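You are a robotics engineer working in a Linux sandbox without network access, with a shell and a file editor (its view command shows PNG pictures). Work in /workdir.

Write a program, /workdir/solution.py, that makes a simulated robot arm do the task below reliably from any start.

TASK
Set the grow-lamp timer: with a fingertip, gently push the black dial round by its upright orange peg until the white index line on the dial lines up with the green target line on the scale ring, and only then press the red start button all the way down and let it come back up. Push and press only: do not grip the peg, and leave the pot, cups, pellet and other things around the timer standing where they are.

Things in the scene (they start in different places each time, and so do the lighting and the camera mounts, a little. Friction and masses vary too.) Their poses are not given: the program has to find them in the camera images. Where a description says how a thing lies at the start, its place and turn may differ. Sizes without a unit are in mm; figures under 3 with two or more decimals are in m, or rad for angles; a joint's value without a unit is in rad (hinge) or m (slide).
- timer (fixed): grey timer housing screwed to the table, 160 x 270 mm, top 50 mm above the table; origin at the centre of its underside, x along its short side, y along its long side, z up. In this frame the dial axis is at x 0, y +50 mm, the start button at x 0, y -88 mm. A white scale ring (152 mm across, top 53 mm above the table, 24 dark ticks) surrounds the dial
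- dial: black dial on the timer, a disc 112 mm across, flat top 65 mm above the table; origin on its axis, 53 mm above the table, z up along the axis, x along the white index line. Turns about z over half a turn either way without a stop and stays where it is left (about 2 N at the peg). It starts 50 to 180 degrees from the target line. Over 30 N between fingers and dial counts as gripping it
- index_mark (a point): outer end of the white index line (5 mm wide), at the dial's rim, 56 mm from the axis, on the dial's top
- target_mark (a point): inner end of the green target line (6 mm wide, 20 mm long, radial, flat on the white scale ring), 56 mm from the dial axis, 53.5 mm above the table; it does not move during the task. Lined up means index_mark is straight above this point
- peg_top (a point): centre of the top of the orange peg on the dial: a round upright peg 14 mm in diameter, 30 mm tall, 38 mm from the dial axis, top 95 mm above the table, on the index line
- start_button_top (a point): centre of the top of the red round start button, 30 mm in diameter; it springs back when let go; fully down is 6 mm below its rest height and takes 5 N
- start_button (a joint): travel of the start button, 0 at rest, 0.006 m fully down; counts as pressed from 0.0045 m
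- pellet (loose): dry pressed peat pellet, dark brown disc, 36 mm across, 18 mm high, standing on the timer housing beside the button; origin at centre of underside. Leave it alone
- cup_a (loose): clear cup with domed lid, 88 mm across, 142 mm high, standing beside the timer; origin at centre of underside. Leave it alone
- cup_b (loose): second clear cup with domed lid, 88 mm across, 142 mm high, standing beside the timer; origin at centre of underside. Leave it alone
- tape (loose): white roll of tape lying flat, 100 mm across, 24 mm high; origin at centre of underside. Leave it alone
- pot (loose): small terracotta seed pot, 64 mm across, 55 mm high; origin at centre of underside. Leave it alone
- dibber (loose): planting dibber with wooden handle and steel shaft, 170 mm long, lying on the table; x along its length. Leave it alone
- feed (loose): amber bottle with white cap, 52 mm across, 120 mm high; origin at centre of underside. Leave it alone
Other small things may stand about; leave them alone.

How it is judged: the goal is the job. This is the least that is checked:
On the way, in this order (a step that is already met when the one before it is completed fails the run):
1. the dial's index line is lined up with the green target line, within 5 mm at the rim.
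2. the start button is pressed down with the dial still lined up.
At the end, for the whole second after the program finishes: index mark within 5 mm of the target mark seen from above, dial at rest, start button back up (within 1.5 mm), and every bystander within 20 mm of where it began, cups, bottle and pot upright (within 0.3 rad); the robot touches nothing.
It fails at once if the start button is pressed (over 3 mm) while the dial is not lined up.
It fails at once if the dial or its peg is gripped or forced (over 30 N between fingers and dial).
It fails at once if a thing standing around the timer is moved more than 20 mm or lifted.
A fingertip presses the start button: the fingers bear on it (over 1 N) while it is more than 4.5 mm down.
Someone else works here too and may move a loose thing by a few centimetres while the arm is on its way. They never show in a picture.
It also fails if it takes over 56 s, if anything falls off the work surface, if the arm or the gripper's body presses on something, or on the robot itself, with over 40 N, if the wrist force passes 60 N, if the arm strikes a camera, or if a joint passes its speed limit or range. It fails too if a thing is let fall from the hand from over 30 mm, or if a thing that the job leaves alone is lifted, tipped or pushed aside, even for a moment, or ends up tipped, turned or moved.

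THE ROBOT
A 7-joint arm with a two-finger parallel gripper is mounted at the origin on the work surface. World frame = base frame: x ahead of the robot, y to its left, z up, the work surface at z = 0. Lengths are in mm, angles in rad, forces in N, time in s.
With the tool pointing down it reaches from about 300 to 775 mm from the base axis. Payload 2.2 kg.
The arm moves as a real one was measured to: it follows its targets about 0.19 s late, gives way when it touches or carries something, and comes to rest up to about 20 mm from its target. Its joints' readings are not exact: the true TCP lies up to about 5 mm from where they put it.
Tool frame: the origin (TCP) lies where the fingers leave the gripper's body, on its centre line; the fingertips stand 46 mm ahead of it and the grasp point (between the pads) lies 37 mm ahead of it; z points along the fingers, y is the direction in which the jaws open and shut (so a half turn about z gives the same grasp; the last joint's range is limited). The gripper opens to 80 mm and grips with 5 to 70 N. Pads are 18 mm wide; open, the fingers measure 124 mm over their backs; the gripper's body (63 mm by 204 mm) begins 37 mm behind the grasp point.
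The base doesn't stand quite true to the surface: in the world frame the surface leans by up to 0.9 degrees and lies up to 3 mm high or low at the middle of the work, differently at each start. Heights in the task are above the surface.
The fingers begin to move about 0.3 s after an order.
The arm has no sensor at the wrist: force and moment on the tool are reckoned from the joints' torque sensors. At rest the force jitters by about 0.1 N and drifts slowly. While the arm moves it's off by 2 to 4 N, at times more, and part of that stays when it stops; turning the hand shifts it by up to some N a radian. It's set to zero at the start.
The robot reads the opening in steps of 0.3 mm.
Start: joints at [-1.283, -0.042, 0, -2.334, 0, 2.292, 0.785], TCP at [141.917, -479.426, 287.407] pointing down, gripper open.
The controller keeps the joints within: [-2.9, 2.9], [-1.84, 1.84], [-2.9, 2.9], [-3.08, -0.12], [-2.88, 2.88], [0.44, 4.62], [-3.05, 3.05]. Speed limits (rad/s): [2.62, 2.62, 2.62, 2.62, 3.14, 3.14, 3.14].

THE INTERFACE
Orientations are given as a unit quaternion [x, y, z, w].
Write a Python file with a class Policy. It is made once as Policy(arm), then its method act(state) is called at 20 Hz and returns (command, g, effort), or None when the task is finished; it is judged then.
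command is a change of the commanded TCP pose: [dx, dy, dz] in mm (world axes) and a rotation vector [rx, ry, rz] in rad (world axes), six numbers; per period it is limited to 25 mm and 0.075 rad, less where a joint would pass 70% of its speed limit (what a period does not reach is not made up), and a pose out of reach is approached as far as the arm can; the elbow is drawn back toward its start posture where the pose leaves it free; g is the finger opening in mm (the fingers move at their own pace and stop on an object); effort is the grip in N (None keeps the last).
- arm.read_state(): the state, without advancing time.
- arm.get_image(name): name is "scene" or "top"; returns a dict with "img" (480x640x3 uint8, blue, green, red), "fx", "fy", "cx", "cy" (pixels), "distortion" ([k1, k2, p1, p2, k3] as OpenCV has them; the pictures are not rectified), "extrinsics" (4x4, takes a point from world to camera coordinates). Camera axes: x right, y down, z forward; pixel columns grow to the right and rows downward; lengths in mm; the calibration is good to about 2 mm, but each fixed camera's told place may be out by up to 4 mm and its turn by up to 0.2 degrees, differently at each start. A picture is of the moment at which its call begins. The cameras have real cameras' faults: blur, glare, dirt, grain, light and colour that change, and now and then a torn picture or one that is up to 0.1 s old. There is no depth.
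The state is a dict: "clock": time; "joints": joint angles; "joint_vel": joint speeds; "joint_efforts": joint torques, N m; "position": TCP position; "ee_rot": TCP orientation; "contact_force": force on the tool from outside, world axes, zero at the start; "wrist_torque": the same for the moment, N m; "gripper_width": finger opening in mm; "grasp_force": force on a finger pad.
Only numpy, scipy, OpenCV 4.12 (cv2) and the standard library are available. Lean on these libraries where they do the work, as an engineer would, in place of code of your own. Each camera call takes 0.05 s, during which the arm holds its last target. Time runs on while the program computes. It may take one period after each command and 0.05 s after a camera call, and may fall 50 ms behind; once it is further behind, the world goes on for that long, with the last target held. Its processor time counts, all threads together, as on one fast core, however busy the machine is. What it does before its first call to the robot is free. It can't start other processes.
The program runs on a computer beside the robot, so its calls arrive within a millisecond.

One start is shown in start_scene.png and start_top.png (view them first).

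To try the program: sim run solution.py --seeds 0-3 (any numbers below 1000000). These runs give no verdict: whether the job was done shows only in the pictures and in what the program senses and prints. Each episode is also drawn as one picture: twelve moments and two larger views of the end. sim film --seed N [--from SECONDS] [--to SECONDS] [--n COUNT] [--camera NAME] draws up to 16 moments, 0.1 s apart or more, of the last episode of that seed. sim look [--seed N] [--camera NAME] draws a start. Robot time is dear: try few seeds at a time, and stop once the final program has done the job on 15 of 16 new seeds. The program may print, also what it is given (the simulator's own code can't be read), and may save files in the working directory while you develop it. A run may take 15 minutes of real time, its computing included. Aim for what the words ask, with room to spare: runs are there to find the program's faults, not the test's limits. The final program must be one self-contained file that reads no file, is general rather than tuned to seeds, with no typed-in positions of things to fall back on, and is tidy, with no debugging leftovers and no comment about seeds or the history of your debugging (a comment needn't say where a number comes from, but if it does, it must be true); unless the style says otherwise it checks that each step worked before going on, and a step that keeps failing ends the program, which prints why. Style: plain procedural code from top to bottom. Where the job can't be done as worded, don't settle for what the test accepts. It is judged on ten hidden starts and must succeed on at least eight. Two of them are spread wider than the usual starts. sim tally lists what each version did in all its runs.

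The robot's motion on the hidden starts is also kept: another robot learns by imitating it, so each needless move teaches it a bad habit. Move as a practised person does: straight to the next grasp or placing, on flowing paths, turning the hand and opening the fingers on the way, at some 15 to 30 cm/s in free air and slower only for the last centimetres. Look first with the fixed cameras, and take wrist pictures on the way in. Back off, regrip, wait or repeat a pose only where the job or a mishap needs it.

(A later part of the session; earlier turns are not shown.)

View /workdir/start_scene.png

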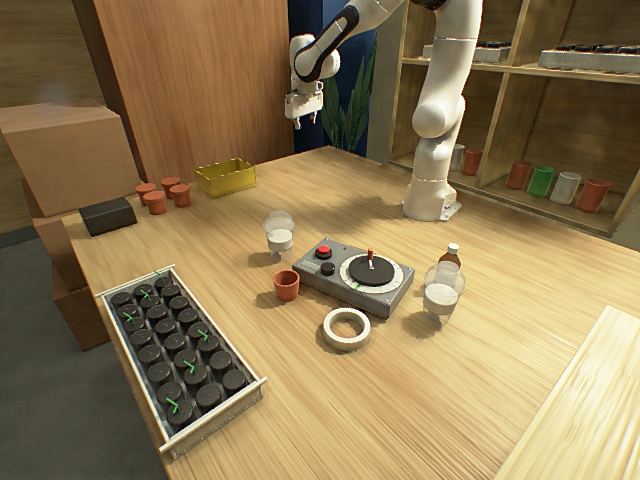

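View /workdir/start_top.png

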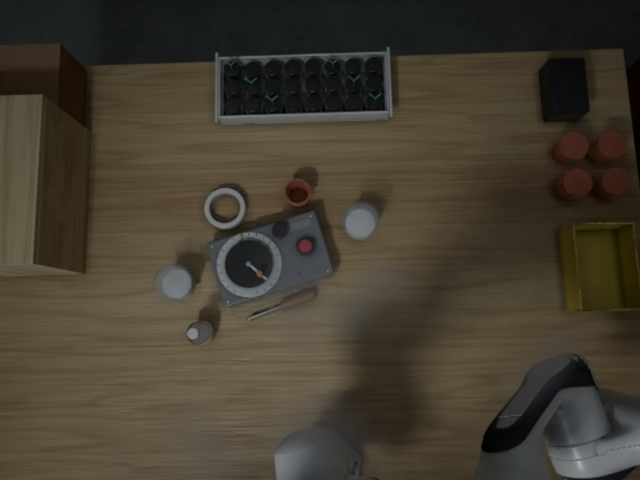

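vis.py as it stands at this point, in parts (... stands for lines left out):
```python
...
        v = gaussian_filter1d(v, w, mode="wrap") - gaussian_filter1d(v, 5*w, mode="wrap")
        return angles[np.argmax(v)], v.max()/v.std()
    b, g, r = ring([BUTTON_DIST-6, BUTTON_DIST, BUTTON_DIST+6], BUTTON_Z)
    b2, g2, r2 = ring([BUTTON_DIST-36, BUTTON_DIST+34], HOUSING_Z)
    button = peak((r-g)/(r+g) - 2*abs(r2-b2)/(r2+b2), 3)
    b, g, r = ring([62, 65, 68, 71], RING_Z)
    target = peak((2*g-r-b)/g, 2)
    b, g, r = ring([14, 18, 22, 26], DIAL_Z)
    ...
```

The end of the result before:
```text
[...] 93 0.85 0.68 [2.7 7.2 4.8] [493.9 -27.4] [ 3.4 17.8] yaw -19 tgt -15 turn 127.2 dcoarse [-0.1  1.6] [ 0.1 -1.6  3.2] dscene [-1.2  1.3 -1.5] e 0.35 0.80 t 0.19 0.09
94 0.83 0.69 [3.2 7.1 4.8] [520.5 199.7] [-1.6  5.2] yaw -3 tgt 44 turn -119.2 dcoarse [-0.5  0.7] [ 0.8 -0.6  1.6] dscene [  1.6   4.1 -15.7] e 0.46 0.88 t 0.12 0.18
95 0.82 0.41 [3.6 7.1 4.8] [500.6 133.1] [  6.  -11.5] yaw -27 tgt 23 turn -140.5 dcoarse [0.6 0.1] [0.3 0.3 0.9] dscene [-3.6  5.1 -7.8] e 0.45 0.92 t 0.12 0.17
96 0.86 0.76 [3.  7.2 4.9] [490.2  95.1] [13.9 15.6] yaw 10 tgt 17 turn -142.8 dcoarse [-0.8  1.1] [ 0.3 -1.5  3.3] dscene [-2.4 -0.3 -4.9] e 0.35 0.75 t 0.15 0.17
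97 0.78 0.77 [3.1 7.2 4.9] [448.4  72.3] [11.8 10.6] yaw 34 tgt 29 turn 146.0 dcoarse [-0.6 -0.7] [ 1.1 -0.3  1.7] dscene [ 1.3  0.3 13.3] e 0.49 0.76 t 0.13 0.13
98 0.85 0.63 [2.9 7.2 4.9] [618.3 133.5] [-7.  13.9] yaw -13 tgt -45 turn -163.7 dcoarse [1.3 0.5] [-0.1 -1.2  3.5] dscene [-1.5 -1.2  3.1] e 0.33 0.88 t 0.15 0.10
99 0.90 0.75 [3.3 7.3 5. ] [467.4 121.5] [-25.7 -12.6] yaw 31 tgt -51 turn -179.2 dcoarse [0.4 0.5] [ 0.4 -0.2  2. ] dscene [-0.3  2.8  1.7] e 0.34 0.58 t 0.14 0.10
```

```bash
cd /workdir; python3 - <<'E'
s=open('vis.py').read()
s=s.replace("""    b2, g2, r2 = ring([BUTTON_DIST-36, BUTTON_DIST+34], HOUSING_Z)
    button = peak((r-g)/(r+g) - 2*abs(r2-b2)/(r2+b2), 3)
""","""    button = peak((r-2*g+b)/(r+g+b), 4)
""")
open('vis.py','w').write(s)
E
cat > mot1.py <<'E'

import pickle, time
from scipy.spatial.transform import Rotation
from scipy.interpolate import BPoly
TIP=46
class Policy:
    def __init__(s, arm):
        s.arm=arm; s.log=[]; s.imgs=[]; s.g=s.run(); s.info={}
    def act(s, st):
        s.st=st
        r=next(s.g,None)
        if r is None:
            pickle.dump(dict(log=s.log,imgs=s.imgs,info=s.info),open('data/run_%d.pkl'%(s.info['p'][0]*10),'wb'))
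        return r
    def shot(s,n):
        st=s.arm.read_state(); c=s.arm.get_image(n); s.imgs.append((n,st,c)); return dict(c,img=c['img'].astype('f4'))
    def step(s,ref,rot,tag):
        st=s.arm.read_state(); t=st['clock']
        s.hist.append((t,*ref)); H=np.array(s.hist)
        past=np.array([np.interp(t-.19,H[:,0],H[:,i]) for i in (1,2,3)])
        R=Rotation.from_quat(st['ee_rot'])
        tip=st['position']+R.apply([0,0,TIP])
        dt=t-H[-2,0]
        if tag!='press': s.bias+=np.clip(past-tip,-10,10)*1.5*dt
        goal=ref+s.bias-rot.apply([0,0,TIP])
        d=goal-s.cmd; d*=min(1,25/max(np.linalg.norm(d),1e-9))
        w=(rot*s.crot.inv()).as_rotvec(); w*=min(1,.075/max(np.linalg.norm(w),1e-9))
        s.cmd=s.cmd+d; s.crot=Rotation.from_rotvec(w)*s.crot
        s.log.append(dict(st,ref=ref,tip=tip,cmd=s.cmd,crot=s.crot.as_quat(),bias=s.bias.copy(),tag=tag))
        return np.r_[d,w],0,20
    def now(s): return s.arm.read_state()['clock']
    def run(s):
        top=s.shot('top'); scene=s.shot('scene')
        c,_=find_dial(top,np.array([200.,-500]),np.array([900.,500]))
        p,e=fit_timer(top,np.r_[c[:2],[a for a,_ in find_marks(top,c)]])
        s.info['p']=p; print(p[:2],np.degrees(p[2:]))
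        c=np.r_[p[:2],0]; turn=wrap(p[3]-p[4]); sg=np.sign(turn)
        st=s.arm.read_state()
        s.cmd=st['position'].copy(); s.crot=Rotation.from_quat(st['ee_rot']); s.bias=np.zeros(3)
        p0=s.cmd+s.crot.apply([0,0,TIP]); s.hist=[(st['clock']-.05,*p0)]
        x0=s.crot.apply([1,0,0]); yaw0=np.arctan2(x0[1],x0[0]); yaw1=yaw0+wrap(p[2]-yaw0)
        rot=lambda y: Rotation.from_euler('xz',[np.pi,y])
        def behind(a):
            n=a-yaw1
            return c+38*unit(a)-sg*unit(a+np.pi/2)*17+78*UP
        a0=p[4]-sg*.35; g=behind(a0)
        B=BPoly(np.array([p0,(p0+g)/2*[1,1,0]+p0[2]*UP,g*[1,1,0]+p0[2]*UP,g])[:,None],[0,1])
        mj=lambda u:u**3*(10-15*u+6*u*u)
        def timed(T):
            t0=s.now()
            while True:
                u=min(1,(s.now()-t0+.05)/T); yield u
                if u>=1: return
        for u in timed(4.):
            v=u*u*(3-2*u); yield s.step(B(v),rot(yaw0+(yaw1-yaw0)*mj(min(1,u*1.4))),'go')
        R=rot(yaw1)
        for u in timed(.5): yield s.step(g,R,'wait')
        a1=p[4]+turn
        for k,u in enumerate(timed(4.)):
            if k%2==0: s.shot('scene')
            yield s.step(behind(a0+(a1-a0)*u*u*(3-2*u)),R,'push')
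        for u in timed(1.): yield s.step(behind(a1),R,'wait')
        s.shot('scene'); s.shot('top')
        g=behind(a1); b=c+138*unit(p[2])
        back=behind(a1-sg*.3)
        B=BPoly(np.array([g,back,back+50*UP,back+50*UP,b+130*UP,b+120*UP,b+85*UP])[:,None],[0,1])
        for k,u in enumerate(timed(2.)):
            if k%6==0: s.shot('scene')
            yield s.step(B(u*u*(3-2*u)),R,'over')
        for u in timed(.5): yield s.step(b+85*UP,R,'wait')
        s.shot('scene'); s.shot('top')
        f0=s.st['contact_force'][2]
        for u in timed(3.):
            z=85-60*u
            yield s.step(b+z*UP,R,'press')
            if s.st['contact_force'][2]-f0>14: break
        for u in timed(.5): yield s.step(b+z*UP,R,'press')
        s.shot('scene')
        for u in timed(1.): yield s.step(b+(z+(130-z)*mj(u))*UP,R,'press')
        for u in timed(.3): yield s.step(b+130*UP,R,'press')
        s.shot('scene'); s.shot('top')
E
cat vis.py mot1.py > try1.py; sim run try1.py --seeds 1-2; ls data pics
```

```text
seed 1: ran (18.12 s, 0.07 s of it while the program computed)
  peaks (forces smoothed over 0.04 s; joint_speed as a share of its limit): {'wrist_N': 18.92, 'joint_speed': 0.21}
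  printed:
    [521.03957258  54.87884785] [289.22775692  53.21338486 213.11352761]
seed 2: ran (17.98 s, 0.08 s of it while the program computed)
  peaks (forces smoothed over 0.04 s; joint_speed as a share of its limit): {'wrist_N': 18.41, 'joint_speed': 0.32}
  printed:
    [569.44139832  72.39928246] [257.00057129  30.44888205 184.80586818]
seed 1 drawn, picture: /workdir/pics/film_4_1.png
seed 2 drawn, picture: /workdir/pics/film_4_2.png
2 run
data:
cap_1799213816870112.pkl
cap_1799213816917382.pkl
run_5210.pkl
run_5694.pkl

pics:
film_4_1.png
film_4_2.png
look_1.png
look_2.png
look_3.png
look_4.png
look_5.png
look_6.png
```

View /workdir/pics/film_4_1.png

```bash
cd /workdir; python3 -c "import matplotlib" ; cat > show.py <<'E'
import pickle,sys
from vis import *
from scipy.spatial.transform import Rotation
np.set_printoptions(suppress=True,linewidth=200,precision=1)
rows=[]
for f in sys.argv[1:]:
    d=pickle.load(open(f,'rb')); p=d['info']['p']; c=np.r_[p[:2],70]
    for l in d['log'][::3]:
        e=(Rotation.from_quat(l['ee_rot'])*Rotation.from_quat(l['crot']).inv()).as_rotvec()
        print('%.2f'%l['clock'],l['tag'],l['ref'],'err',l['tip']-l['ref'],'bias',l['bias'],'F',l['contact_force'],'rot',np.degrees(e),'%.1f'%l['gripper_width'])
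    S=[i for i in d['imgs'] if i[0]=='scene']
    ims=[]
    for k in np.r_[np.linspace(1,len(S)-11,6).astype(int),len(S)-10,len(S)-7,len(S)-5,len(S)-2]:
        cam=S[k][2]; u,v=project(cam,c).astype(int)
        ims.append(cv2.resize(cam['img'][v-50:v+35,u-55:u+35],None,fx=4,fy=4,interpolation=cv2.INTER_CUBIC))
    rows+=[cv2.hconcat(ims[:5]),cv2.hconcat(ims[5:])]
cv2.imwrite('z.png',cv2.vconcat(rows))
E
python3 show.py data/run_5210.pkl data/run_5694.pkl
```

View /workdir/z.png

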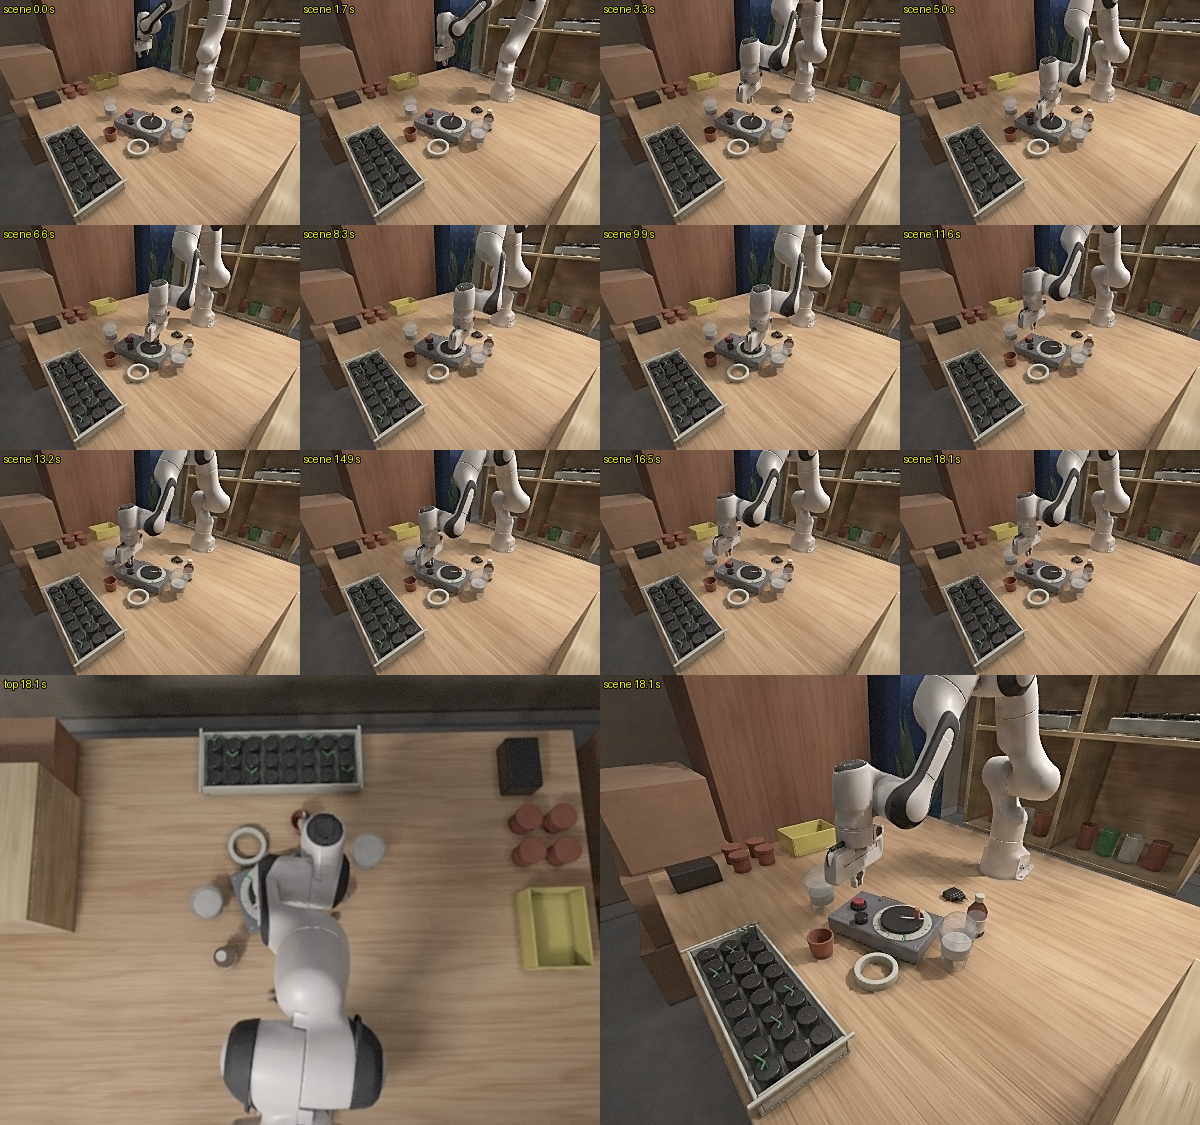

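```text
0.17 go [ 142.  -478.6  239.5] err [-0.3 -0.3  0. ] bias [0. 0. 0.] F [-0.1  0.1 -0. ] rot [ 0.2  0.1 -0. ] 80.5
0.32 go [ 145.8 -473.5  239.5] err [-4.  -5.4 -0. ] bias [0. 0. 0.] F [-0.1  0.1  0. ] rot [ 0.2  0.1 -0. ] 80.5
0.47 go [ 153.8 -462.9  239.5] err [-11.9 -15.4  -0.6] bias [0.3 0.4 0.1] F [0.2 0.8 1. ] rot [ 0.3  0.1 -0. ] 80.5
0.62 go [ 165.6 -447.1  239.5] err [-20.  -27.   -3.4] bias [1.4 1.8 0.6] F [ 1.2 -0.8 -0.1] rot [0.6 0.2 0.4] 69.8
0.77 go [ 180.9 -426.7  239.5] err [-24.5 -36.6  -6. ] bias [2.8 4.  1.8] F [0.9 0.7 0.2] rot [1.1 0.4 0.8] 54.8
0.92 go [ 199.3 -402.2  239.3] err [-26.4 -43.1  -5.8] bias [3.7 6.2 3.2] F [-1.2  1.1  0.3] rot [1.2 0.7 0.9] 39.8
1.07 go [ 220.3 -374.3  239.1] err [-27.3 -46.9  -3.5] bias [4.2 8.5 4.2] F [ 0.7 -0.4 -1.2] rot [1.2 0.7 1. ] 24.8
1.22 go [ 243.4 -343.4  238.5] err [-28.4 -49.   -0.9] bias [ 4.2 10.7  4.7] F [0.4 0.  1.2] rot [1.1 0.7 1. ] 9.8
1.37 go [ 268.2 -310.4  237.5] err [-29.8 -49.5   1.2] bias [ 3.9 12.7  4.8] F [0.1 0.3 1.5] rot [1.1 0.7 0.9] 0.6
1.52 go [ 294.  -276.   235.9] err [-31.2 -48.7   2.8] bias [ 3.6 14.1  4.7] F [ 0.7 -0.5  0.2] rot [1.  0.7 0.9] 0.3
1.67 go [ 320.3 -240.9  233.5] err [-32.5 -46.6   4.6] bias [ 3.4 14.9  4.4] F [ 0.4 -0.2 -1.4] rot [1.  0.8 0.9] 0.3
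1.82 go [ 346.5 -206.1  230.1] err [-33.9 -44.    6.6] bias [ 3.4 15.   3.9] F [-1.1 -0.6  0.5] rot [0.9 0.9 1. ] 0.3
1.97 go [ 372.  -172.1  225.4] err [-34.6 -41.4   9. ] bias [ 3.8 14.7  3.2] F [0.8 2.9 0.2] rot [0.6 1.  1. ] 0.3
2.12 go [ 396.2 -139.8  219.3] err [-36.5 -38.5  13.3] bias [ 4.7 14.2  2.1] F [ 0.1 -1.3 -0.2] rot [-0.1  0.8  1. ] 0.3
2.27 go [ 418.7 -109.9  211.7] err [-39.3 -34.6  15.6] bias [ 6.7 13.4  0.6] F [-0.4 -0.2  0.2] rot [-0.8  0.6  1. ] 0.3
2.42 go [439.  -82.8 202.6] err [-38.4 -29.7  17.4] bias [ 8.9 12.3 -0.7] F [-0.2 -0.3  2. ] rot [-0.7  0.2  0.8] 0.3
2.57 go [456.8 -59.1 191.8] err [-34.2 -26.   19.7] bias [11.2 11.2 -2.1] F [ 1.1 -0.2 -0.5] rot [-0.7  0.1  0.8] 0.3
2.72 go [471.9 -38.9 179.7] err [-28.4 -23.1  21.3] bias [13.3 10.4 -3.5] F [ 0.5  1.4 -1.4] rot [-0.8  0.1  0.8] 0.3
2.87 go [484.3 -22.4 166.3] err [-21.9 -19.5  21.9] bias [14.9  9.9 -4.8] F [0.3 0.8 1.4] rot [-0.8  0.2  0.9] 0.3
3.02 go [494.   -9.6 152.2] err [-15.2 -13.5  21.9] bias [15.7  9.3 -5.8] F [2.3 1.  2.2] rot [-0.6  0.2  0.9] 0.3
3.17 go [501.1  -0.  137.7] err [-9.4 -7.7 21.4] bias [15.8  8.2 -6.6] F [0.  0.6 0.3] rot [-0.4  0.3  1. ] 0.3
3.32 go [506.1   6.5 123.3] err [-4.7 -3.9 20.1] bias [15.5  7.1 -7.1] F [0.1 1.8 1.8] rot [-0.1  0.4  0.9] 0.3
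3.47 go [509.2  10.7 109.9] err [-1.1 -1.3 17.8] bias [14.9  6.1 -7.3] F [1.7 1.1 0.6] rot [0.1 0.6 0.8] 0.3
3.62 go [510.9  12.9  97.9] err [ 1.3  0.6 14.6] bias [14.1  5.2 -7.2] F [ 1.4  0.1 -0.4] rot [0.2 0.7 0.8] 0.3
3.77 go [511.6  13.9  88.3] err [ 2.8  1.9 10.8] bias [13.2  4.4 -6.9] F [-0.2  4.  -1.3] rot [0.3 0.8 0.7] 0.3
3.92 go [511.8  14.2  81.5] err [3.6 2.3 6.3] bias [12.4  3.7 -6.3] F [1.7 1.4 0.9] rot [0.4 0.9 0.7] 0.3
4.07 go [511.9  14.3  78.2] err [3.7 2.  1.2] bias [11.5  3.2 -5.6] F [ 1.5  3.2 -0.5] rot [0.4 0.9 0.7] 0.3
4.22 wait [511.9  14.3  78. ] err [ 3.3  1.6 -3.8] bias [10.7  2.8 -4.6] F [ 0.   0.5 -1.2] rot [0.3 0.9 0.7] 0.3
4.37 wait [511.9  14.3  78. ] err [ 3.2  0.8 -5.4] bias [10.   2.6 -3.5] F [-1.   2.5 -0.4] rot [0.1 0.9 0.7] 0.3
4.52 wait [511.9  14.3  78. ] err [ 3.5  0.2 -5.8] bias [ 9.2  2.5 -2.2] F [ 0.3  0.7 -0.8] rot [-0.2  0.9  0.8] 0.3
4.67 wait [511.9  14.3  78. ] err [ 3.5 -0.1 -6.2] bias [ 8.4  2.5 -0.8] F [-0.2  1.6  0.3] rot [-0.3  0.9  0.7] 0.3
4.87 push [511.3  14.4  78. ] err [ 4.   0.3 -6.7] bias [7.4 2.4 1.1] F [1.6 1.  2. ] rot [-0.4  1.   0.3] 0.3
5.12 push [509.1  15.   78. ] err [ 6.3  0.5 -6.5] bias [6.  2.1 3.7] F [1.4 1.7 2.1] rot [-0.3  1.  -0. ] 0.3
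5.32 push [504.3  16.7  78. ] err [11.9 -0.8 -4.8] bias [4.1 1.8 5.3] F [1.  2.4 1.1] rot [-0.3  0.8 -0.3] 0.3
5.57 push [499.3  19.4  78. ] err [14.6 -3.3 -3. ] bias [0.5 1.9 6.6] F [ 3.3  0.4 -0.5] rot [-0.4  0.8 -0.6] 0.3
5.77 push [492.4  24.6  78. ] err [15.4 -6.6 -1.5] bias [-2.4  2.4  7.2] F [ 3.3 -1.4  0. ] rot [-0.4  0.8 -0.7] 0.3
6.02 push [487.2  30.7  78. ] err [11.3 -6.9 -0.1] bias [-5.3  3.   7.3] F [ 4.6 -0.2 -2. ] rot [-0.4  0.7 -0.4] 0.3
6.22 push [482.   40.4  78. ] err [  9.8 -10.8   0.8] bias [-7.   3.6  7.2] F [ 4.2 -0.6 -0.2] rot [-0.3  0.6 -0. ] 0.3
6.47 push [479.8  49.5  78. ] err [  7.4 -11.8   1.6] bias [-9.   4.8  6.7] F [ 8.2 -2.8 -3. ] rot [-0.2  0.2  0.6] 0.6
6.67 push [480.   61.6  78. ] err [  7.1 -17.5   2. ] bias [-11.    6.5   6.1] F [ 9.2 -3.6 -1.5] rot [-0.2 -0.2  0.8] 0.6
6.92 push [482.7  71.   78. ] err [  5.4 -20.4   2.5] bias [-14.   10.    5.2] F [13.9 -8.4 -6. ] rot [-0.3 -0.7  0.3] 0.6
7.12 push [488.8  81.3  78. ] err [ -2.5 -22.9   1.8] bias [-15.7  13.    4.5] F [ 0.8 -3.   2.1] rot [-0.4 -0.7  0.2] 0.3
7.37 push [495.4  87.7  78. ] err [-19.9   3.   -1.6] bias [-12.7  12.4   5. ] F [1.5 0.2 1.4] rot [-0.3 -0.1  1.3] 0.3
7.57 push [504.5  93.1  78. ] err [-26.8   4.9   0.5] bias [-9.7  9.4  5.2] F [0.1 1.6 0.1] rot [-0.2 -0.5  1.4] 0.3
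7.82 push [511.7  95.5  78. ] err [-23.    2.8   5.9] bias [-5.9  7.1  3.5] F [-0.7  0.8  0.4] rot [-0.2 -0.9  1.2] 0.3
8.02 push [519.6  96.5  78. ] err [-21.1   2.    5.5] bias [-2.9  6.   1.7] F [ 1.1  1.  -0. ] rot [-0.2 -0.9  0.9] 0.3
8.27 push [524.6  96.4  78. ] err [-14.6   2.4   2.4] bias [0.8 5.1 0.5] F [-2.3  0.7 -0.2] rot [-0.2 -0.9  0.6] 0.3
8.47 push [528.7  95.8  78. ] err [-10.3   2.4   0.7] bias [3.2 4.5 0.1] F [-1.4  1.5  1.6] rot [-0.3 -0.9  0.3] 0.3
8.72 push [530.1  95.5  78. ] err [-3.9  1.7 -0.3] bias [4.6 3.9 0.1] F [-0.8  1.8 -0.2] rot [-0.3 -0.9 -0. ] 0.3
8.87 wait [530.2  95.5  78. ] err [-1.2  1.3 -0.5] bias [5.  3.6 0.2] F [-1.4  1.7  1.9] rot [-0.3 -0.9 -0.2] 0.3
9.02 wait [530.2  95.5  78. ] err [ 0.1  1.1 -0.7] bias [5.1 3.4 0.4] F [-0.2  0.9 -0.9] rot [-0.4 -0.9 -0.4] 0.3
9.17 wait [530.2  95.5  78. ] err [ 0.5  1.  -0.7] bias [5.  3.1 0.6] F [ 0.  -0.2  0.4] rot [-0.4 -0.9 -0.5] 0.3
9.32 wait [530.2  95.5  78. ] err [ 0.5  1.  -0.8] bias [4.9 2.9 0.7] F [-0.4  1.7  0.5] rot [-0.4 -0.9 -0.6] 0.3
9.47 wait [530.2  95.5  78. ] err [ 0.5  0.9 -0.8] bias [4.7 2.7 0.9] F [0.3 0.9 0.2] rot [-0.4 -0.8 -0.7] 0.3
9.62 wait [530.2  95.5  78. ] err [ 0.5  0.7 -0.9] bias [4.6 2.5 1.1] F [0.2 1.9 1.1] rot [-0.4 -0.8 -0.7] 0.3
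9.77 wait [530.2  95.5  78. ] err [ 0.5  0.5 -1. ] bias [4.5 2.4 1.3] F [-0.2  1.8  1.8] rot [-0.4 -0.8 -0.7] 0.3
10.07 over [529.   95.6  78.2] err [ 1.6  0.2 -1.3] bias [4.3 2.3 1.8] F [-1.   1.4  0.5] rot [-0.4 -0.8 -0.7] 0.3
10.22 over [526.3  95.7  80.3] err [ 4.4  0.1 -3.4] bias [4.2 2.2 2. ] F [-0.3  1.   0.3] rot [-0.4 -0.8 -0.7] 0.3
10.42 over [522.6  94.9  89.9] err [  7.8   1.5 -13.1] bias [3.2 2.  2.8] F [0.3 1.  0.8] rot [-0.4 -0.7 -0.8] 0.3
10.57 over [521.8  89.9 101.1] err [  8.1   6.9 -23.7] bias [2.  1.8 4.3] F [ 0.5  2.  -0.9] rot [-0.4 -0.6 -0.7] 0.3
10.77 over [526.4  68.2 115.3] err [  4.4  25.3 -25.6] bias [-0.5  0.8  7.3] F [-0.4  1.8 -0.8] rot [-0.5 -0.5 -0.7] 0.3
10.92 over [534.7  37.3 121.6] err [ -2.6  48.2 -18.3] bias [-2.5 -0.5  9.2] F [ 0.3  4.2 -2.6] rot [-0.7 -0.5 -0.6] 0.3
11.12 over [549.1 -14.1 122.4] err [-11.8  63.1  -1.5] bias [-3.7 -3.5 10.3] F [1.1 2.3 0.1] rot [-0.9 -0.7 -0.6] 0.3
11.27 over [558.4 -46.8 117.7] err [-17.9  59.5   8.6] bias [-3.4 -5.3  9.8] F [ 0.5  3.6 -0.8] rot [-1.  -0.8 -0.7] 0.3
11.47 over [564.9 -70.  106.4] err [-17.7  24.4  22.7] bias [-0.5 -7.4  7.2] F [2.6 0.1 0. ] rot [-1.1 -0.9 -0.8] 0.3
11.62 over [566.3 -74.8  96.4] err [-14.1   4.1  27.9] bias [ 1.7 -6.3  5. ] F [-1.2  0.   0.2] rot [-1.2 -0.8 -0.9] 0.3
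11.82 over [566.5 -75.4  86.5] err [-9.6 -6.  20.5] bias [ 4.7 -4.5  2. ] F [0.6 0.  1. ] rot [-1.1  0.3 -0.8] 0.3
11.97 wait [566.5 -75.4  85. ] err [-7.  -6.5 10.4] bias [ 6.4 -3.   0.3] F [1.6 0.6 1. ] rot [-1.1  0.8 -0.8] 0.3
12.12 wait [566.5 -75.4  85. ] err [-4.5 -6.1  1.9] bias [ 7.6 -1.6 -0.6] F [1.4 1.5 0.4] rot [-1.1  0.9 -0.7] 0.3
12.27 wait [566.5 -75.4  85. ] err [-2.3 -4.9 -1.3] bias [ 8.3 -0.4 -0.4] F [0.  1.2 1.1] rot [-1.   1.  -0.5] 0.3
12.42 wait [566.5 -75.4  85. ] err [-0.5 -3.7 -1.1] bias [ 8.6  0.5 -0.1] F [-0.3  0.6  1.3] rot [-1.   0.9 -0.4] 0.3
12.67 press [566.5 -75.4  82. ] err [ 0.8 -2.3  2.7] bias [ 8.6  0.5 -0.1] F [-0.6  2.7  2.5] rot [-0.9  0.7 -0.3] 0.3
12.82 press [566.5 -75.4  79. ] err [ 0.5 -2.1  5. ] bias [ 8.6  0.5 -0.1] F [0.1 1.7 0.8] rot [-0.9  0.8 -0.2] 0.3
12.97 press [566.5 -75.4  76. ] err [ 0.1 -1.9  5.7] bias [ 8.6  0.5 -0.1] F [1.3 1.3 0.6] rot [-0.9  0.9 -0.2] 0.3
13.12 press [566.5 -75.4  73. ] err [-0.2 -1.7  5.5] bias [ 8.6  0.5 -0.1] F [0.8 0.7 0.3] rot [-0.9  0.9 -0.2] 0.3
13.27 press [566.5 -75.4  70. ] err [-0.2 -1.5  5.2] bias [ 8.6  0.5 -0.1] F [1.9 2.2 1.3] rot [-0.9  0.9 -0.2] 0.3
13.42 press [566.5 -75.4  67. ] err [-0.2 -1.4  5.3] bias [ 8.6  0.5 -0.1] F [0.3 0.8 3.5] rot [-0.9  0.9 -0.2] 0.3
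13.57 press [566.5 -75.4  64. ] err [-0.2 -1.4  7.1] bias [ 8.6  0.5 -0.1] F [0.8 1.7 3.8] rot [-0.9  0.9 -0.2] 0.3
13.72 press [566.5 -75.4  61. ] err [-0.2 -1.3  9. ] bias [ 8.6  0.5 -0.1] F [-0.6  2.4  3.2] rot [-0.9  0.9 -0.2] 0.3
13.87 press [566.5 -75.4  58. ] err [-0.2 -1.3 10.4] bias [ 8.6  0.5 -0.1] F [-0.4  2.9  3.1] rot [-0.9  0.8 -0.1] 0.3
14.02 press [566.5 -75.4  55. ] err [-0.3 -1.3 11.7] bias [ 8.6  0.5 -0.1] F [-0.8  1.8  6.3] rot [-1.   0.8 -0.1] 0.3
14.17 press [566.5 -75.4  52. ] err [-0.2 -1.3 14.6] bias [ 8.6  0.5 -0.1] F [-3.7  2.3 10. ] rot [-1.   0.8 -0.1] 0.3
14.32 press [566.5 -75.4  49. ] err [-0.2 -1.3 17.5] bias [ 8.6  0.5 -0.1] F [-3.9  2.4 10.4] rot [-1.   0.8 -0.1] 0.3
14.47 press [566.5 -75.4  46. ] err [-0.2 -1.3 20.5] bias [ 8.6  0.5 -0.1] F [-4.9  2.5 11.9] rot [-1.   0.8 -0.1] 0.3
14.62 press [566.5 -75.4  43. ] err [-0.2 -1.3 23.4] bias [ 8.6  0.5 -0.1] F [-5.7  2.8 13.7] rot [-1.   0.8 -0.1] 0.3
14.77 press [566.5 -75.4  40. ] err [-0.2 -1.3 26.3] bias [ 8.6  0.5 -0.1] F [-6.5  2.8 16. ] rot [-1.   0.8 -0.1] 0.3
14.92 press [566.5 -75.4  40. ] err [-0.2 -1.3 26.3] bias [ 8.6  0.5 -0.1] F [-7.6  3.4 17.7] rot [-1.   0.8 -0.1] 0.3
15.07 press [566.5 -75.4  40. ] err [-0.2 -1.3 26.3] bias [ 8.6  0.5 -0.1] F [-7.5  3.  17.7] rot [-1.   0.8 -0.1] 0.3
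15.22 press [566.5 -75.4  40. ] err [-0.2 -1.3 26.3] bias [ 8.6  0.5 -0.1] F [-7.6  3.  17.6] rot [-1.   0.8 -0.1] 0.3
15.42 press [566.5 -75.4  40.1] err [-0.2 -1.3 26.2] bias [ 8.6  0.5 -0.1] F [-7.4  2.7 17.7] rot [-1.   0.8 -0.1] 0.3
15.57 press [566.5 -75.4  45.2] err [-0.2 -1.3 21.1] bias [ 8.6  0.5 -0.1] F [-7.5  2.7 17.4] rot [-0.9  0.8 -0.1] 0.3
15.72 press [566.5 -75.4  61.2] err [-0.2 -1.2  5.1] bias [ 8.6  0.5 -0.1] F [-7.5  2.6 17.5] rot [-0.9  0.8 -0.1] 0.3
15.87 press [566.5 -75.4  85. ] err [ -0.1  -1.3 -18.3] bias [ 8.6  0.5 -0.1] F [-7.2  2.   8.2] rot [-0.9  0.8 -0.1] 0.3
16.02 press [566.5 -75.4 108.8] err [  1.6  -1.4 -39.2] bias [ 8.6  0.5 -0.1] F [-3.9  1.1  3.9] rot [-1.   0.5 -0.1] 0.3
16.17 press [566.5 -75.4 124.8] err [  7.1  -1.1 -41.1] bias [ 8.6  0.5 -0.1] F [ 0.4  2.9 -0.4] rot [-1.  -0.2 -0.1] 0.3
16.32 press [566.5 -75.4 129.9] err [ 10.8  -0.9 -25.7] bias [ 8.6  0.5 -0.1] F [1.8 1.6 0.5] rot [-1.  -0.5 -0.1] 0.3
16.47 press [566.5 -75.4 130. ] err [ 11.7  -0.9 -10.1] bias [ 8.6  0.5 -0.1] F [ 0.   0.8 -0.9] rot [-0.9 -0.7 -0.1] 0.3
16.62 press [566.5 -75.4 130. ] err [11.8 -0.9 -5.5] bias [ 8.6  0.5 -0.1] F [0.4 2.4 0.5] rot [-0.9 -0.7 -0.1] 0.3
0.18 go [ 142.  -478.5  239.5] err [-0.3 -0.4  0. ] bias [0. 0. 0.] F [-0.1 -0.4  0. ] rot [0.2 0.1 0. ] 80.5
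0.33 go [ 146.1 -473.3  239.5] err [-4.4 -5.7  0. ] bias [0. 0. 0.] F [ 0.2 -0.3 -0.3] rot [0.2 0.1 0.1] 80.5
0.48 go [ 154.7 -462.   239.5] err [-12.9 -16.2  -0.6] bias [0.4 0.4 0.1] F [ 0.3 -0.   0.4] rot [0.3 0.1 0.5] 80.5
0.63 go [ 167.6 -445.4  239.5] err [-21.6 -28.4  -3.5] bias [1.5 1.9 0.6] F [ 1.9 -0.2 -1. ] rot [0.7 0.2 1.6] 69.8
0.78 go [ 184.1 -423.9  239.5] err [-26.3 -38.4  -6.1] bias [2.9 4.1 1.8] F [-3.  -3.2 -0.8] rot [1.1 0.4 2.6] 54.8
0.93 go [ 204.  -398.1  239.3] err [-28.2 -45.1  -5.8] bias [3.9 6.3 3.2] F [-1.6 -3.9 -1.4] rot [1.2 0.7 3.5] 39.8
1.08 go [ 226.7 -368.6  239.1] err [-29.2 -49.1  -3.4] bias [4.3 8.6 4.2] F [-1.  -3.5  0.1] rot [1.2 0.7 4.3] 24.8
1.23 go [ 251.8 -336.1  238.5] err [-30.5 -51.3  -0.8] bias [ 4.2 10.8  4.7] F [-2.3 -0.7  0.3] rot [1.2 0.7 5. ] 9.8
1.38 go [ 278.5 -301.3  237.5] err [-32.1 -51.9   1.2] bias [ 3.9 12.9  4.8] F [ 0.  -0.1 -1.2] rot [1.1 0.6 5.6] 0.6
1.53 go [ 306.5 -265.   235.9] err [-33.7 -50.9   2.9] bias [ 3.6 14.3  4.7] F [-0.6 -2.3 -0.3] rot [1.  0.6 5.9] 0.3
1.68 go [ 334.9 -228.1  233.5] err [-35.3 -48.8   4.6] bias [ 3.4 15.   4.3] F [-1.3 -1.9 -0.7] rot [0.9 0.7 6.1] 0.3
1.83 go [ 363.2 -191.3  230.1] err [-37.1 -46.1   6.7] bias [ 3.5 15.   3.8] F [-0.2 -2.7 -1.9] rot [0.8 0.9 6. ] 0.3
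1.98 go [ 390.8 -155.5  225.4] err [-39.  -43.4   9.4] bias [ 4.1 14.7  3.1] F [ 0.6 -1.8 -0.2] rot [0.4 1.  5.7] 0.3
2.13 go [ 417.  -121.5  219.3] err [-43.2 -40.2  12.6] bias [ 5.8 14.   2. ] F [-1.3 -2.1 -0.1] rot [-0.5  1.   5.3] 0.3
2.28 go [441.3 -89.9 211.7] err [-44.6 -35.9  15.3] bias [ 8.1 13.1  0.7] F [-0.9 -2.3  0.3] rot [-0.9  0.7  4.5] 0.3
2.43 go [463.3 -61.4 202.6] err [-41.7 -31.9  18.2] bias [10.3 12.  -0.7] F [-1.6 -1.9 -2.1] rot [-0.9  0.4  3.6] 0.3
2.58 go [482.5 -36.4 191.8] err [-36.7 -29.2  20.4] bias [12.6 11.1 -2.4] F [-1.6 -2.3 -0.6] rot [-1.1  0.3  2.9] 0.3
2.73 go [498.9 -15.1 179.7] err [-30.4 -26.   21.6] bias [14.8 10.7 -3.9] F [ 0.9 -1.5 -1.1] rot [-1.1  0.4  2.2] 0.3
2.88 go [512.3   2.3 166.3] err [-23.2 -20.2  22. ] bias [16.3 10.2 -5.1] F [-1.1 -1.  -0.6] rot [-1.   0.4  1.6] 0.3
3.03 go [522.8  15.9 152.2] err [-16.1 -13.7  22. ] bias [17.1  9.4 -6.2] F [-0.7 -2.8 -0.2] rot [-0.6  0.5  1.2] 0.3
3.18 go [530.5  25.9 137.7] err [-9.9 -8.8 21.2] bias [17.2  8.4 -6.9] F [-0.3 -2.5  2. ] rot [-0.3  0.6  1. ] 0.3
3.33 go [535.8  32.9 123.3] err [-4.9 -5.1 19.4] bias [16.8  7.4 -7.3] F [ 0.1 -2.5 -0.2] rot [-0.   0.8  0.9] 0.3
3.48 go [539.2  37.2 109.9] err [-1.1 -1.9 16.7] bias [16.1  6.5 -7.3] F [-1.  -3.4  1. ] rot [0.2 0.9 0.8] 0.3
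3.63 go [541.   39.6  97.9] err [ 1.6  0.6 13.7] bias [15.2  5.6 -7. ] F [-0.7 -0.5  0.3] rot [0.3 1.  0.8] 0.3
3.78 go [541.8  40.6  88.3] err [ 3.2  2.1 10.1] bias [14.2  4.7 -6.5] F [-0.2 -0.4  1.2] rot [0.4 1.1 0.7] 0.3
3.93 go [542.1  41.   81.5] err [3.9 2.6 5.8] bias [13.3  4.  -5.8] F [-0.5 -1.2  0.9] rot [0.4 1.2 0.7] 0.3
4.08 go [542.1  41.   78.2] err [4.  2.1 0.8] bias [12.3  3.4 -5. ] F [-0.  -1.7  1.6] rot [0.3 1.2 0.7] 0.3
4.23 wait [542.1  41.   78. ] err [ 3.8  1.2 -4. ] bias [11.5  3.1 -3.9] F [-0.8 -0.3  1.6] rot [0.1 1.2 0.7] 0.3
4.38 wait [542.1  41.   78. ] err [ 3.9  0.3 -5.4] bias [10.6  3.  -2.8] F [ 3.  -1.2  2. ] rot [-0.2  1.1  0.8] 0.3
4.53 wait [542.1  41.   78. ] err [ 4.  -0.  -6.1] bias [ 9.7  3.  -1.4] F [0.4 0.1 3.1] rot [-0.4  1.1  0.7] 0.3
4.73 push [542.1  41.   78. ] err [ 4.   0.6 -6.9] bias [8.5 2.9 0.5] F [ 1.6 -1.   1.7] rot [-0.4  1.1  0.3] 0.3
4.93 push [540.6  42.4  78. ] err [ 5.3  0.  -7.3] bias [7.3 2.5 2.7] F [ 0.6 -2.   0.8] rot [-0.4  1.2 -0.1] 0.3
5.18 push [538.2  44.8  78. ] err [ 8.3 -1.2 -5.8] bias [5.4 2.1 5.1] F [-0.2 -2.1 -0.1] rot [-0.4  1.  -0.4] 0.3
5.38 push [534.5  49.8  78. ] err [12.4 -3.7 -3.6] bias [2.9 1.9 6.4] F [-2.1 -1.9 -0.8] rot [-0.4  0.9 -0.5] 0.3
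5.63 push [531.4  55.4  78. ] err [11.4 -6.7 -1.8] bias [-0.5  2.   7.3] F [ 1.2 -3.8 -0.4] rot [-0.5  1.  -0.5] 0.3
5.83 push [528.6  64.3  78. ] err [  8.6 -11.7  -0.9] bias [-2.6  3.   7.6] F [ 0.7 -4.4  0.4] rot [-0.5  1.1 -0.4] 0.3
6.08 push [527.8  72.5  78. ] err [  3.3 -10.8   0. ] bias [-4.   4.4  7.7] F [ 1.6 -2.5 -1.1] rot [-0.5  1.1  0.3] 0.3
6.28 push [529.3  83.6  78. ] err [ -0.3 -13.8   0.5] bias [-4.5  5.5  7.6] F [ 1.5 -6.4 -1.7] rot [-0.5  1.   0.8] 0.3
6.53 push [532.8  92.2  78. ] err [ -4.6 -12.7   0.7] bias [-4.3  7.3  7.3] F [ 2.8 -6.9  0.4] rot [-0.5  0.9  1.1] 0.3
6.73 push [539.9 101.7  78. ] err [-10.6 -17.    1.5] bias [-3.3  9.6  7. ] F [ 3.9 -7.8 -3.9] rot [-0.7  0.6  0.9] 0.6
6.98 push [547.2 107.6  78. ] err [-13.9 -16.5   2.9] bias [-0.8 13.3  6. ] F [  1.2 -10.2  -2.3] rot [-0.9  0.2  0.7] 0.6
7.18 push [557.5 112.3  78. ] err [-16.4 -16.6   3. ] bias [ 1.4 16.3  5.1] F [ -3.  -11.6  -0.1] rot [-0.9 -0.2  0.6] 0.3
7.43 push [565.8 113.9  78. ] err [-15.1 -16.    3.2] bias [ 4.3 20.1  3.9] F [ -3.1 -14.1   1.1] rot [-1.3  0.   0.4] 0.3
7.63 push [575.4 113.6  78. ] err [-17.6 -16.    3.2] bias [ 6.8 23.1  3. ] F [ -7.6 -15.7   0.6] rot [-1.6  0.5  0.2] 0.3
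7.88 push [581.8 112.1  78. ] err [-17.1 -15.    3.1] bias [10.6 26.8  1.8] F [-11.3 -18.2   3.3] rot [-2.1  1.2 -0. ] 0.3
8.08 push [588.  109.7  78. ] err [-11.7   7.6   2.9] bias [13.1 27.5  0.9] F [-1.4 -2.2  0. ] rot [-1.2  0.5  0.6] 0.3
8.33 push [591.3 107.8  78. ] err [ 1.5 27.6  0.9] bias [12.5 23.8  0.2] F [-0.1 -1.9 -0.4] rot [-0.5 -0.5  1.2] 0.3
8.53 push [593.4 106.4  78. ] err [ 4.6 24.6 -1.7] bias [10.7 20.8  0.5] F [-1.7 -1.2 -0.1] rot [-0.6 -0.6  0.6] 0.3
8.73 wait [593.6 106.3  78. ] err [ 5.7 20.8 -2.2] bias [ 8.8 17.8  1.1] F [-0.7 -0.9 -1.6] rot [-0.7 -0.6  0.2] 0.3
8.88 wait [593.6 106.3  78. ] err [ 6.1 18.7 -2.2] bias [ 7.5 15.5  1.6] F [ 0.6 -0.  -0.4] rot [-0.7 -0.6 -0.1] 0.3
9.03 wait [593.6 106.3  78. ] err [ 6.5 16.6 -2.3] bias [ 6.  13.3  2.1] F [-1.8 -0.7 -1.4] rot [-0.7 -0.6 -0.4] 0.3
9.18 wait [593.6 106.3  78. ] err [ 6.8 14.6 -2.4] bias [ 4.5 11.   2.7] F [-1.3 -2.3 -0.4] rot [-0.7 -0.6 -0.6] 0.3
9.33 wait [593.6 106.3  78. ] err [ 7.2 12.6 -2.5] bias [2.9 8.8 3.2] F [-0.7 -1.1 -0.3] rot [-0.7 -0.6 -0.7] 0.3
9.48 wait [593.6 106.3  78. ] err [ 7.4 10.5 -2.7] bias [1.3 6.5 3.8] F [-1.9 -1.1  0.7] rot [-0.6 -0.5 -0.7] 0.3
9.63 wait [593.6 106.3  78. ] err [ 6.7  8.4 -3.6] bias [-0.3  4.5  4.6] F [-0.3 -0.1  2.2] rot [-0.7 -0.4 -0.7] 0.3
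9.93 over [593.5 106.4  78. ] err [ 6.   6.6 -4.2] bias [-3.   1.4  6.4] F [ 0.9  0.7 -2.4] rot [-0.5 -0.2 -0.7] 0.3
10.08 over [591.  107.6  79.2] err [ 8.3  5.3 -5.3] bias [-4.3 -0.1  7.4] F [ 2.8  1.7 -3.9] rot [-0.5 -0.2 -0.7] 0.3
10.28 over [588.2 108.8  84.1] err [ 9.8  4.5 -9. ] bias [-6.3 -1.9  8.6] F [ 3.2  2.  -3.8] rot [-0.4 -0.2 -0.6] 0.3
10.43 over [584.1 106.7  97.2] err [ 10.9   7.1 -19.3] bias [-7.9 -3.   9.8] F [ 3.7  0.4 -4.3] rot [-0.3 -0.2 -0.6] 0.3
10.63 over [579.9  96.7 108.7] err [ 10.1  17.8 -21.6] bias [-9.7 -5.1 12.4] F [ 4.3  4.3 -7.2] rot [-0.1 -0.4 -0.5] 0.3
10.78 over [570.6  63.7 120. ] err [ 15.7  49.3 -23.7] bias [-11.1  -7.3  14.6] F [ 1.1  5.6 -3.4] rot [ 0.  -0.7 -0.2] 0.3
10.98 over [560.9  26.3 123.1] err [15.3 44.8 -4.4] bias [-12.9 -10.3  16.2] F [ 0.2 -1.2 -0.7] rot [-0.9 -0.5 -0.5] 0.3
11.13 over [548.2 -23.3 119.7] err [17.8 53.3 11. ] bias [-14.  -11.   15.1] F [ 0.7  0.5 -0.8] rot [-1.1 -0.5 -0.8] 0.3
11.33 over [542.  -47.9 112.6] err [ 2.9 20.9 17.4] bias [-14.  -10.8  12.2] F [-0.1 -2.1 -0.2] rot [-1.2  0.8 -0.8] 0.3
11.48 over [538.8 -60.5  99.7] err [-5.3  3.1 24.1] bias [-12.4  -9.1   9.9] F [ 0.1 -3.4 -0.4] rot [-1.1  1.3 -1. ] 0.3
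11.68 over [538.4 -62.   90.6] err [-13.3  -8.6  22.9] bias [-9.4 -6.1  6.9] F [ 0.3 -2.8  1.1] rot [-0.9  1.1 -0.8] 0.3
11.83 over [538.4 -62.1  85. ] err [-14.3  -8.9  19. ] bias [-7.1 -4.1  4.7] F [-0.1 -0.9  1.1] rot [-1.   1.1 -0.7] 0.3
11.98 wait [538.4 -62.1  85. ] err [-14.4  -8.1   9.3] bias [-4.9 -2.1  2.5] F [-1.3 -1.   1.5] rot [-1.   1.1 -0.6] 0.3
12.13 wait [538.4 -62.1  85. ] err [-14.7  -6.1   2.9] bias [-2.6 -0.6  1.4] F [-1.  -0.8 -0.9] rot [-0.9  1.2 -0.4] 0.3
12.28 wait [538.4 -62.1  85. ] err [-13.3  -4.4   1.3] bias [-0.4  0.5  1.1] F [-0.3 -2.4  0.7] rot [-0.9  1.1 -0.2] 0.3
12.53 press [538.4 -62.1  84. ] err [-9.  -2.7  2.7] bias [1.1 1.1 0.9] F [-1.1 -2.4  0.1] rot [-0.9  0.9 -0. ] 0.3
12.68 press [538.4 -62.1  81. ] err [-7.5 -2.3  5.3] bias [1.1 1.1 0.9] F [-2.  -3.1  1.2] rot [-0.9  0.8  0. ] 0.3
12.83 press [538.4 -62.1  78. ] err [-7.7 -2.1  6.5] bias [1.1 1.1 0.9] F [-3.2 -2.8  2. ] rot [-0.9  1.   0. ] 0.3
12.98 press [538.4 -62.1  75. ] err [-7.9 -1.9  6.7] bias [1.1 1.1 0.9] F [-0.7 -1.7  0.5] rot [-0.8  1.   0.1] 0.3
13.13 press [538.4 -62.1  72. ] err [-8.  -1.7  6.5] bias [1.1 1.1 0.9] F [-1.4 -2.4  0.8] rot [-0.9  1.1  0.1] 0.3
13.28 press [538.4 -62.1  69. ] err [-7.9 -1.5  6.4] bias [1.1 1.1 0.9] F [-0.6 -0.5  1.4] rot [-0.9  1.1  0.1] 0.3
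13.43 press [538.4 -62.1  66. ] err [-7.9 -1.4  6.5] bias [1.1 1.1 0.9] F [-2.6 -3.8  1.9] rot [-0.9  1.1  0.2] 0.3
13.58 press [538.4 -62.1  63. ] err [-7.9 -1.3  8.1] bias [1.1 1.1 0.9] F [-2.5 -2.   2.8] rot [-0.9  1.1  0.2] 0.3
13.73 press [538.4 -62.1  60. ] err [-7.9 -1.3 10. ] bias [1.1 1.1 0.9] F [-1.5 -1.3  2.6] rot [-0.9  1.   0.2] 0.3
13.88 press [538.4 -62.1  57. ] err [-7.9 -1.3 11.3] bias [1.1 1.1 0.9] F [-0.8 -1.7  4.4] rot [-0.9  1.   0.2] 0.3
14.03 press [538.4 -62.1  54. ] err [-7.8 -1.3 12.6] bias [1.1 1.1 0.9] F [-4.2 -1.4  8.4] rot [-0.9  0.9  0.2] 0.3
14.18 press [538.4 -62.1  51. ] err [-7.8 -1.3 15.6] bias [1.1 1.1 0.9] F [-4.6 -1.1  9.5] rot [-0.9  0.9  0.2] 0.3
14.33 press [538.4 -62.1  48. ] err [-7.8 -1.3 18.6] bias [1.1 1.1 0.9] F [-4.9 -0.5 10.1] rot [-0.9  0.9  0.2] 0.3
14.48 press [538.4 -62.1  45. ] err [-7.8 -1.3 21.5] bias [1.1 1.1 0.9] F [-5.6 -0.8 11.9] rot [-0.9  0.9  0.2] 0.3
14.63 press [538.4 -62.1  43. ] err [-7.8 -1.3 23.4] bias [1.1 1.1 0.9] F [-6.4 -0.5 14.3] rot [-0.9  0.9  0.2] 0.3
14.78 press [538.4 -62.1  43. ] err [-7.8 -1.3 23.4] bias [1.1 1.1 0.9] F [-7.1 -0.5 14.8] rot [-0.9  0.9  0.2] 0.3
14.93 press [538.4 -62.1  43. ] err [-7.8 -1.3 23.4] bias [1.1 1.1 0.9] F [-6.9 -0.4 14.8] rot [-0.9  0.9  0.2] 0.3
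15.08 press [538.4 -62.1  43. ] err [-7.8 -1.3 23.4] bias [1.1 1.1 0.9] F [-7.4 -0.5 15. ] rot [-0.9  0.9  0.2] 0.3
15.28 press [538.4 -62.1  43.7] err [-7.8 -1.3 22.6] bias [1.1 1.1 0.9] F [-7.4 -0.4 15.2] rot [-0.9  0.9  0.2] 0.3
15.43 press [538.4 -62.1  52. ] err [-7.8 -1.3 14.4] bias [1.1 1.1 0.9] F [-7.2 -0.5 15.3] rot [-0.9  0.9  0.2] 0.3
15.58 press [538.4 -62.1  70.6] err [-7.7 -1.3 -4.1] bias [1.1 1.1 0.9] F [-7.2 -0.3 13.5] rot [-0.9  0.9  0.2] 0.3
15.73 press [538.4 -62.1  94.6] err [ -7.5  -1.3 -27.6] bias [1.1 1.1 0.9] F [-4.9 -1.8  4. ] rot [-0.9  0.9  0.2] 0.3
15.88 press [538.4 -62.1 115.8] err [ -4.6  -1.3 -41.8] bias [1.1 1.1 0.9] F [-0.9 -0.4 -1.3] rot [-0.9  0.4  0.2] 0.3
16.03 press [538.4 -62.1 127.7] err [  0.9  -0.8 -35.8] bias [1.1 1.1 0.9] F [-2.2 -0.8 -0.2] rot [-0.9 -0.1  0.2] 0.3
16.18 press [538.4 -62.1 130. ] err [  3.3  -0.7 -18.2] bias [1.1 1.1 0.9] F [ 0.9 -0.7 -0.3] rot [-0.9 -0.3  0.2] 0.3
16.33 press [538.4 -62.1 130. ] err [ 3.9 -0.6 -6.4] bias [1.1 1.1 0.9] F [-1.4 -0.1 -1.2] rot [-0.8 -0.5  0.2] 0.3
16.48 press [538.4 -62.1 130. ] err [ 3.7 -0.6 -4.7] bias [1.1 1.1 0.9] F [ 0.6 -1.9 -1.3] rot [-0.8 -0.5  0.2] 0.3
Traceback (most recent call last):
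  File "<string>", line 1, in <module>
    import matplotlib
ModuleNotFoundError: No module named 'matplotlib'
```

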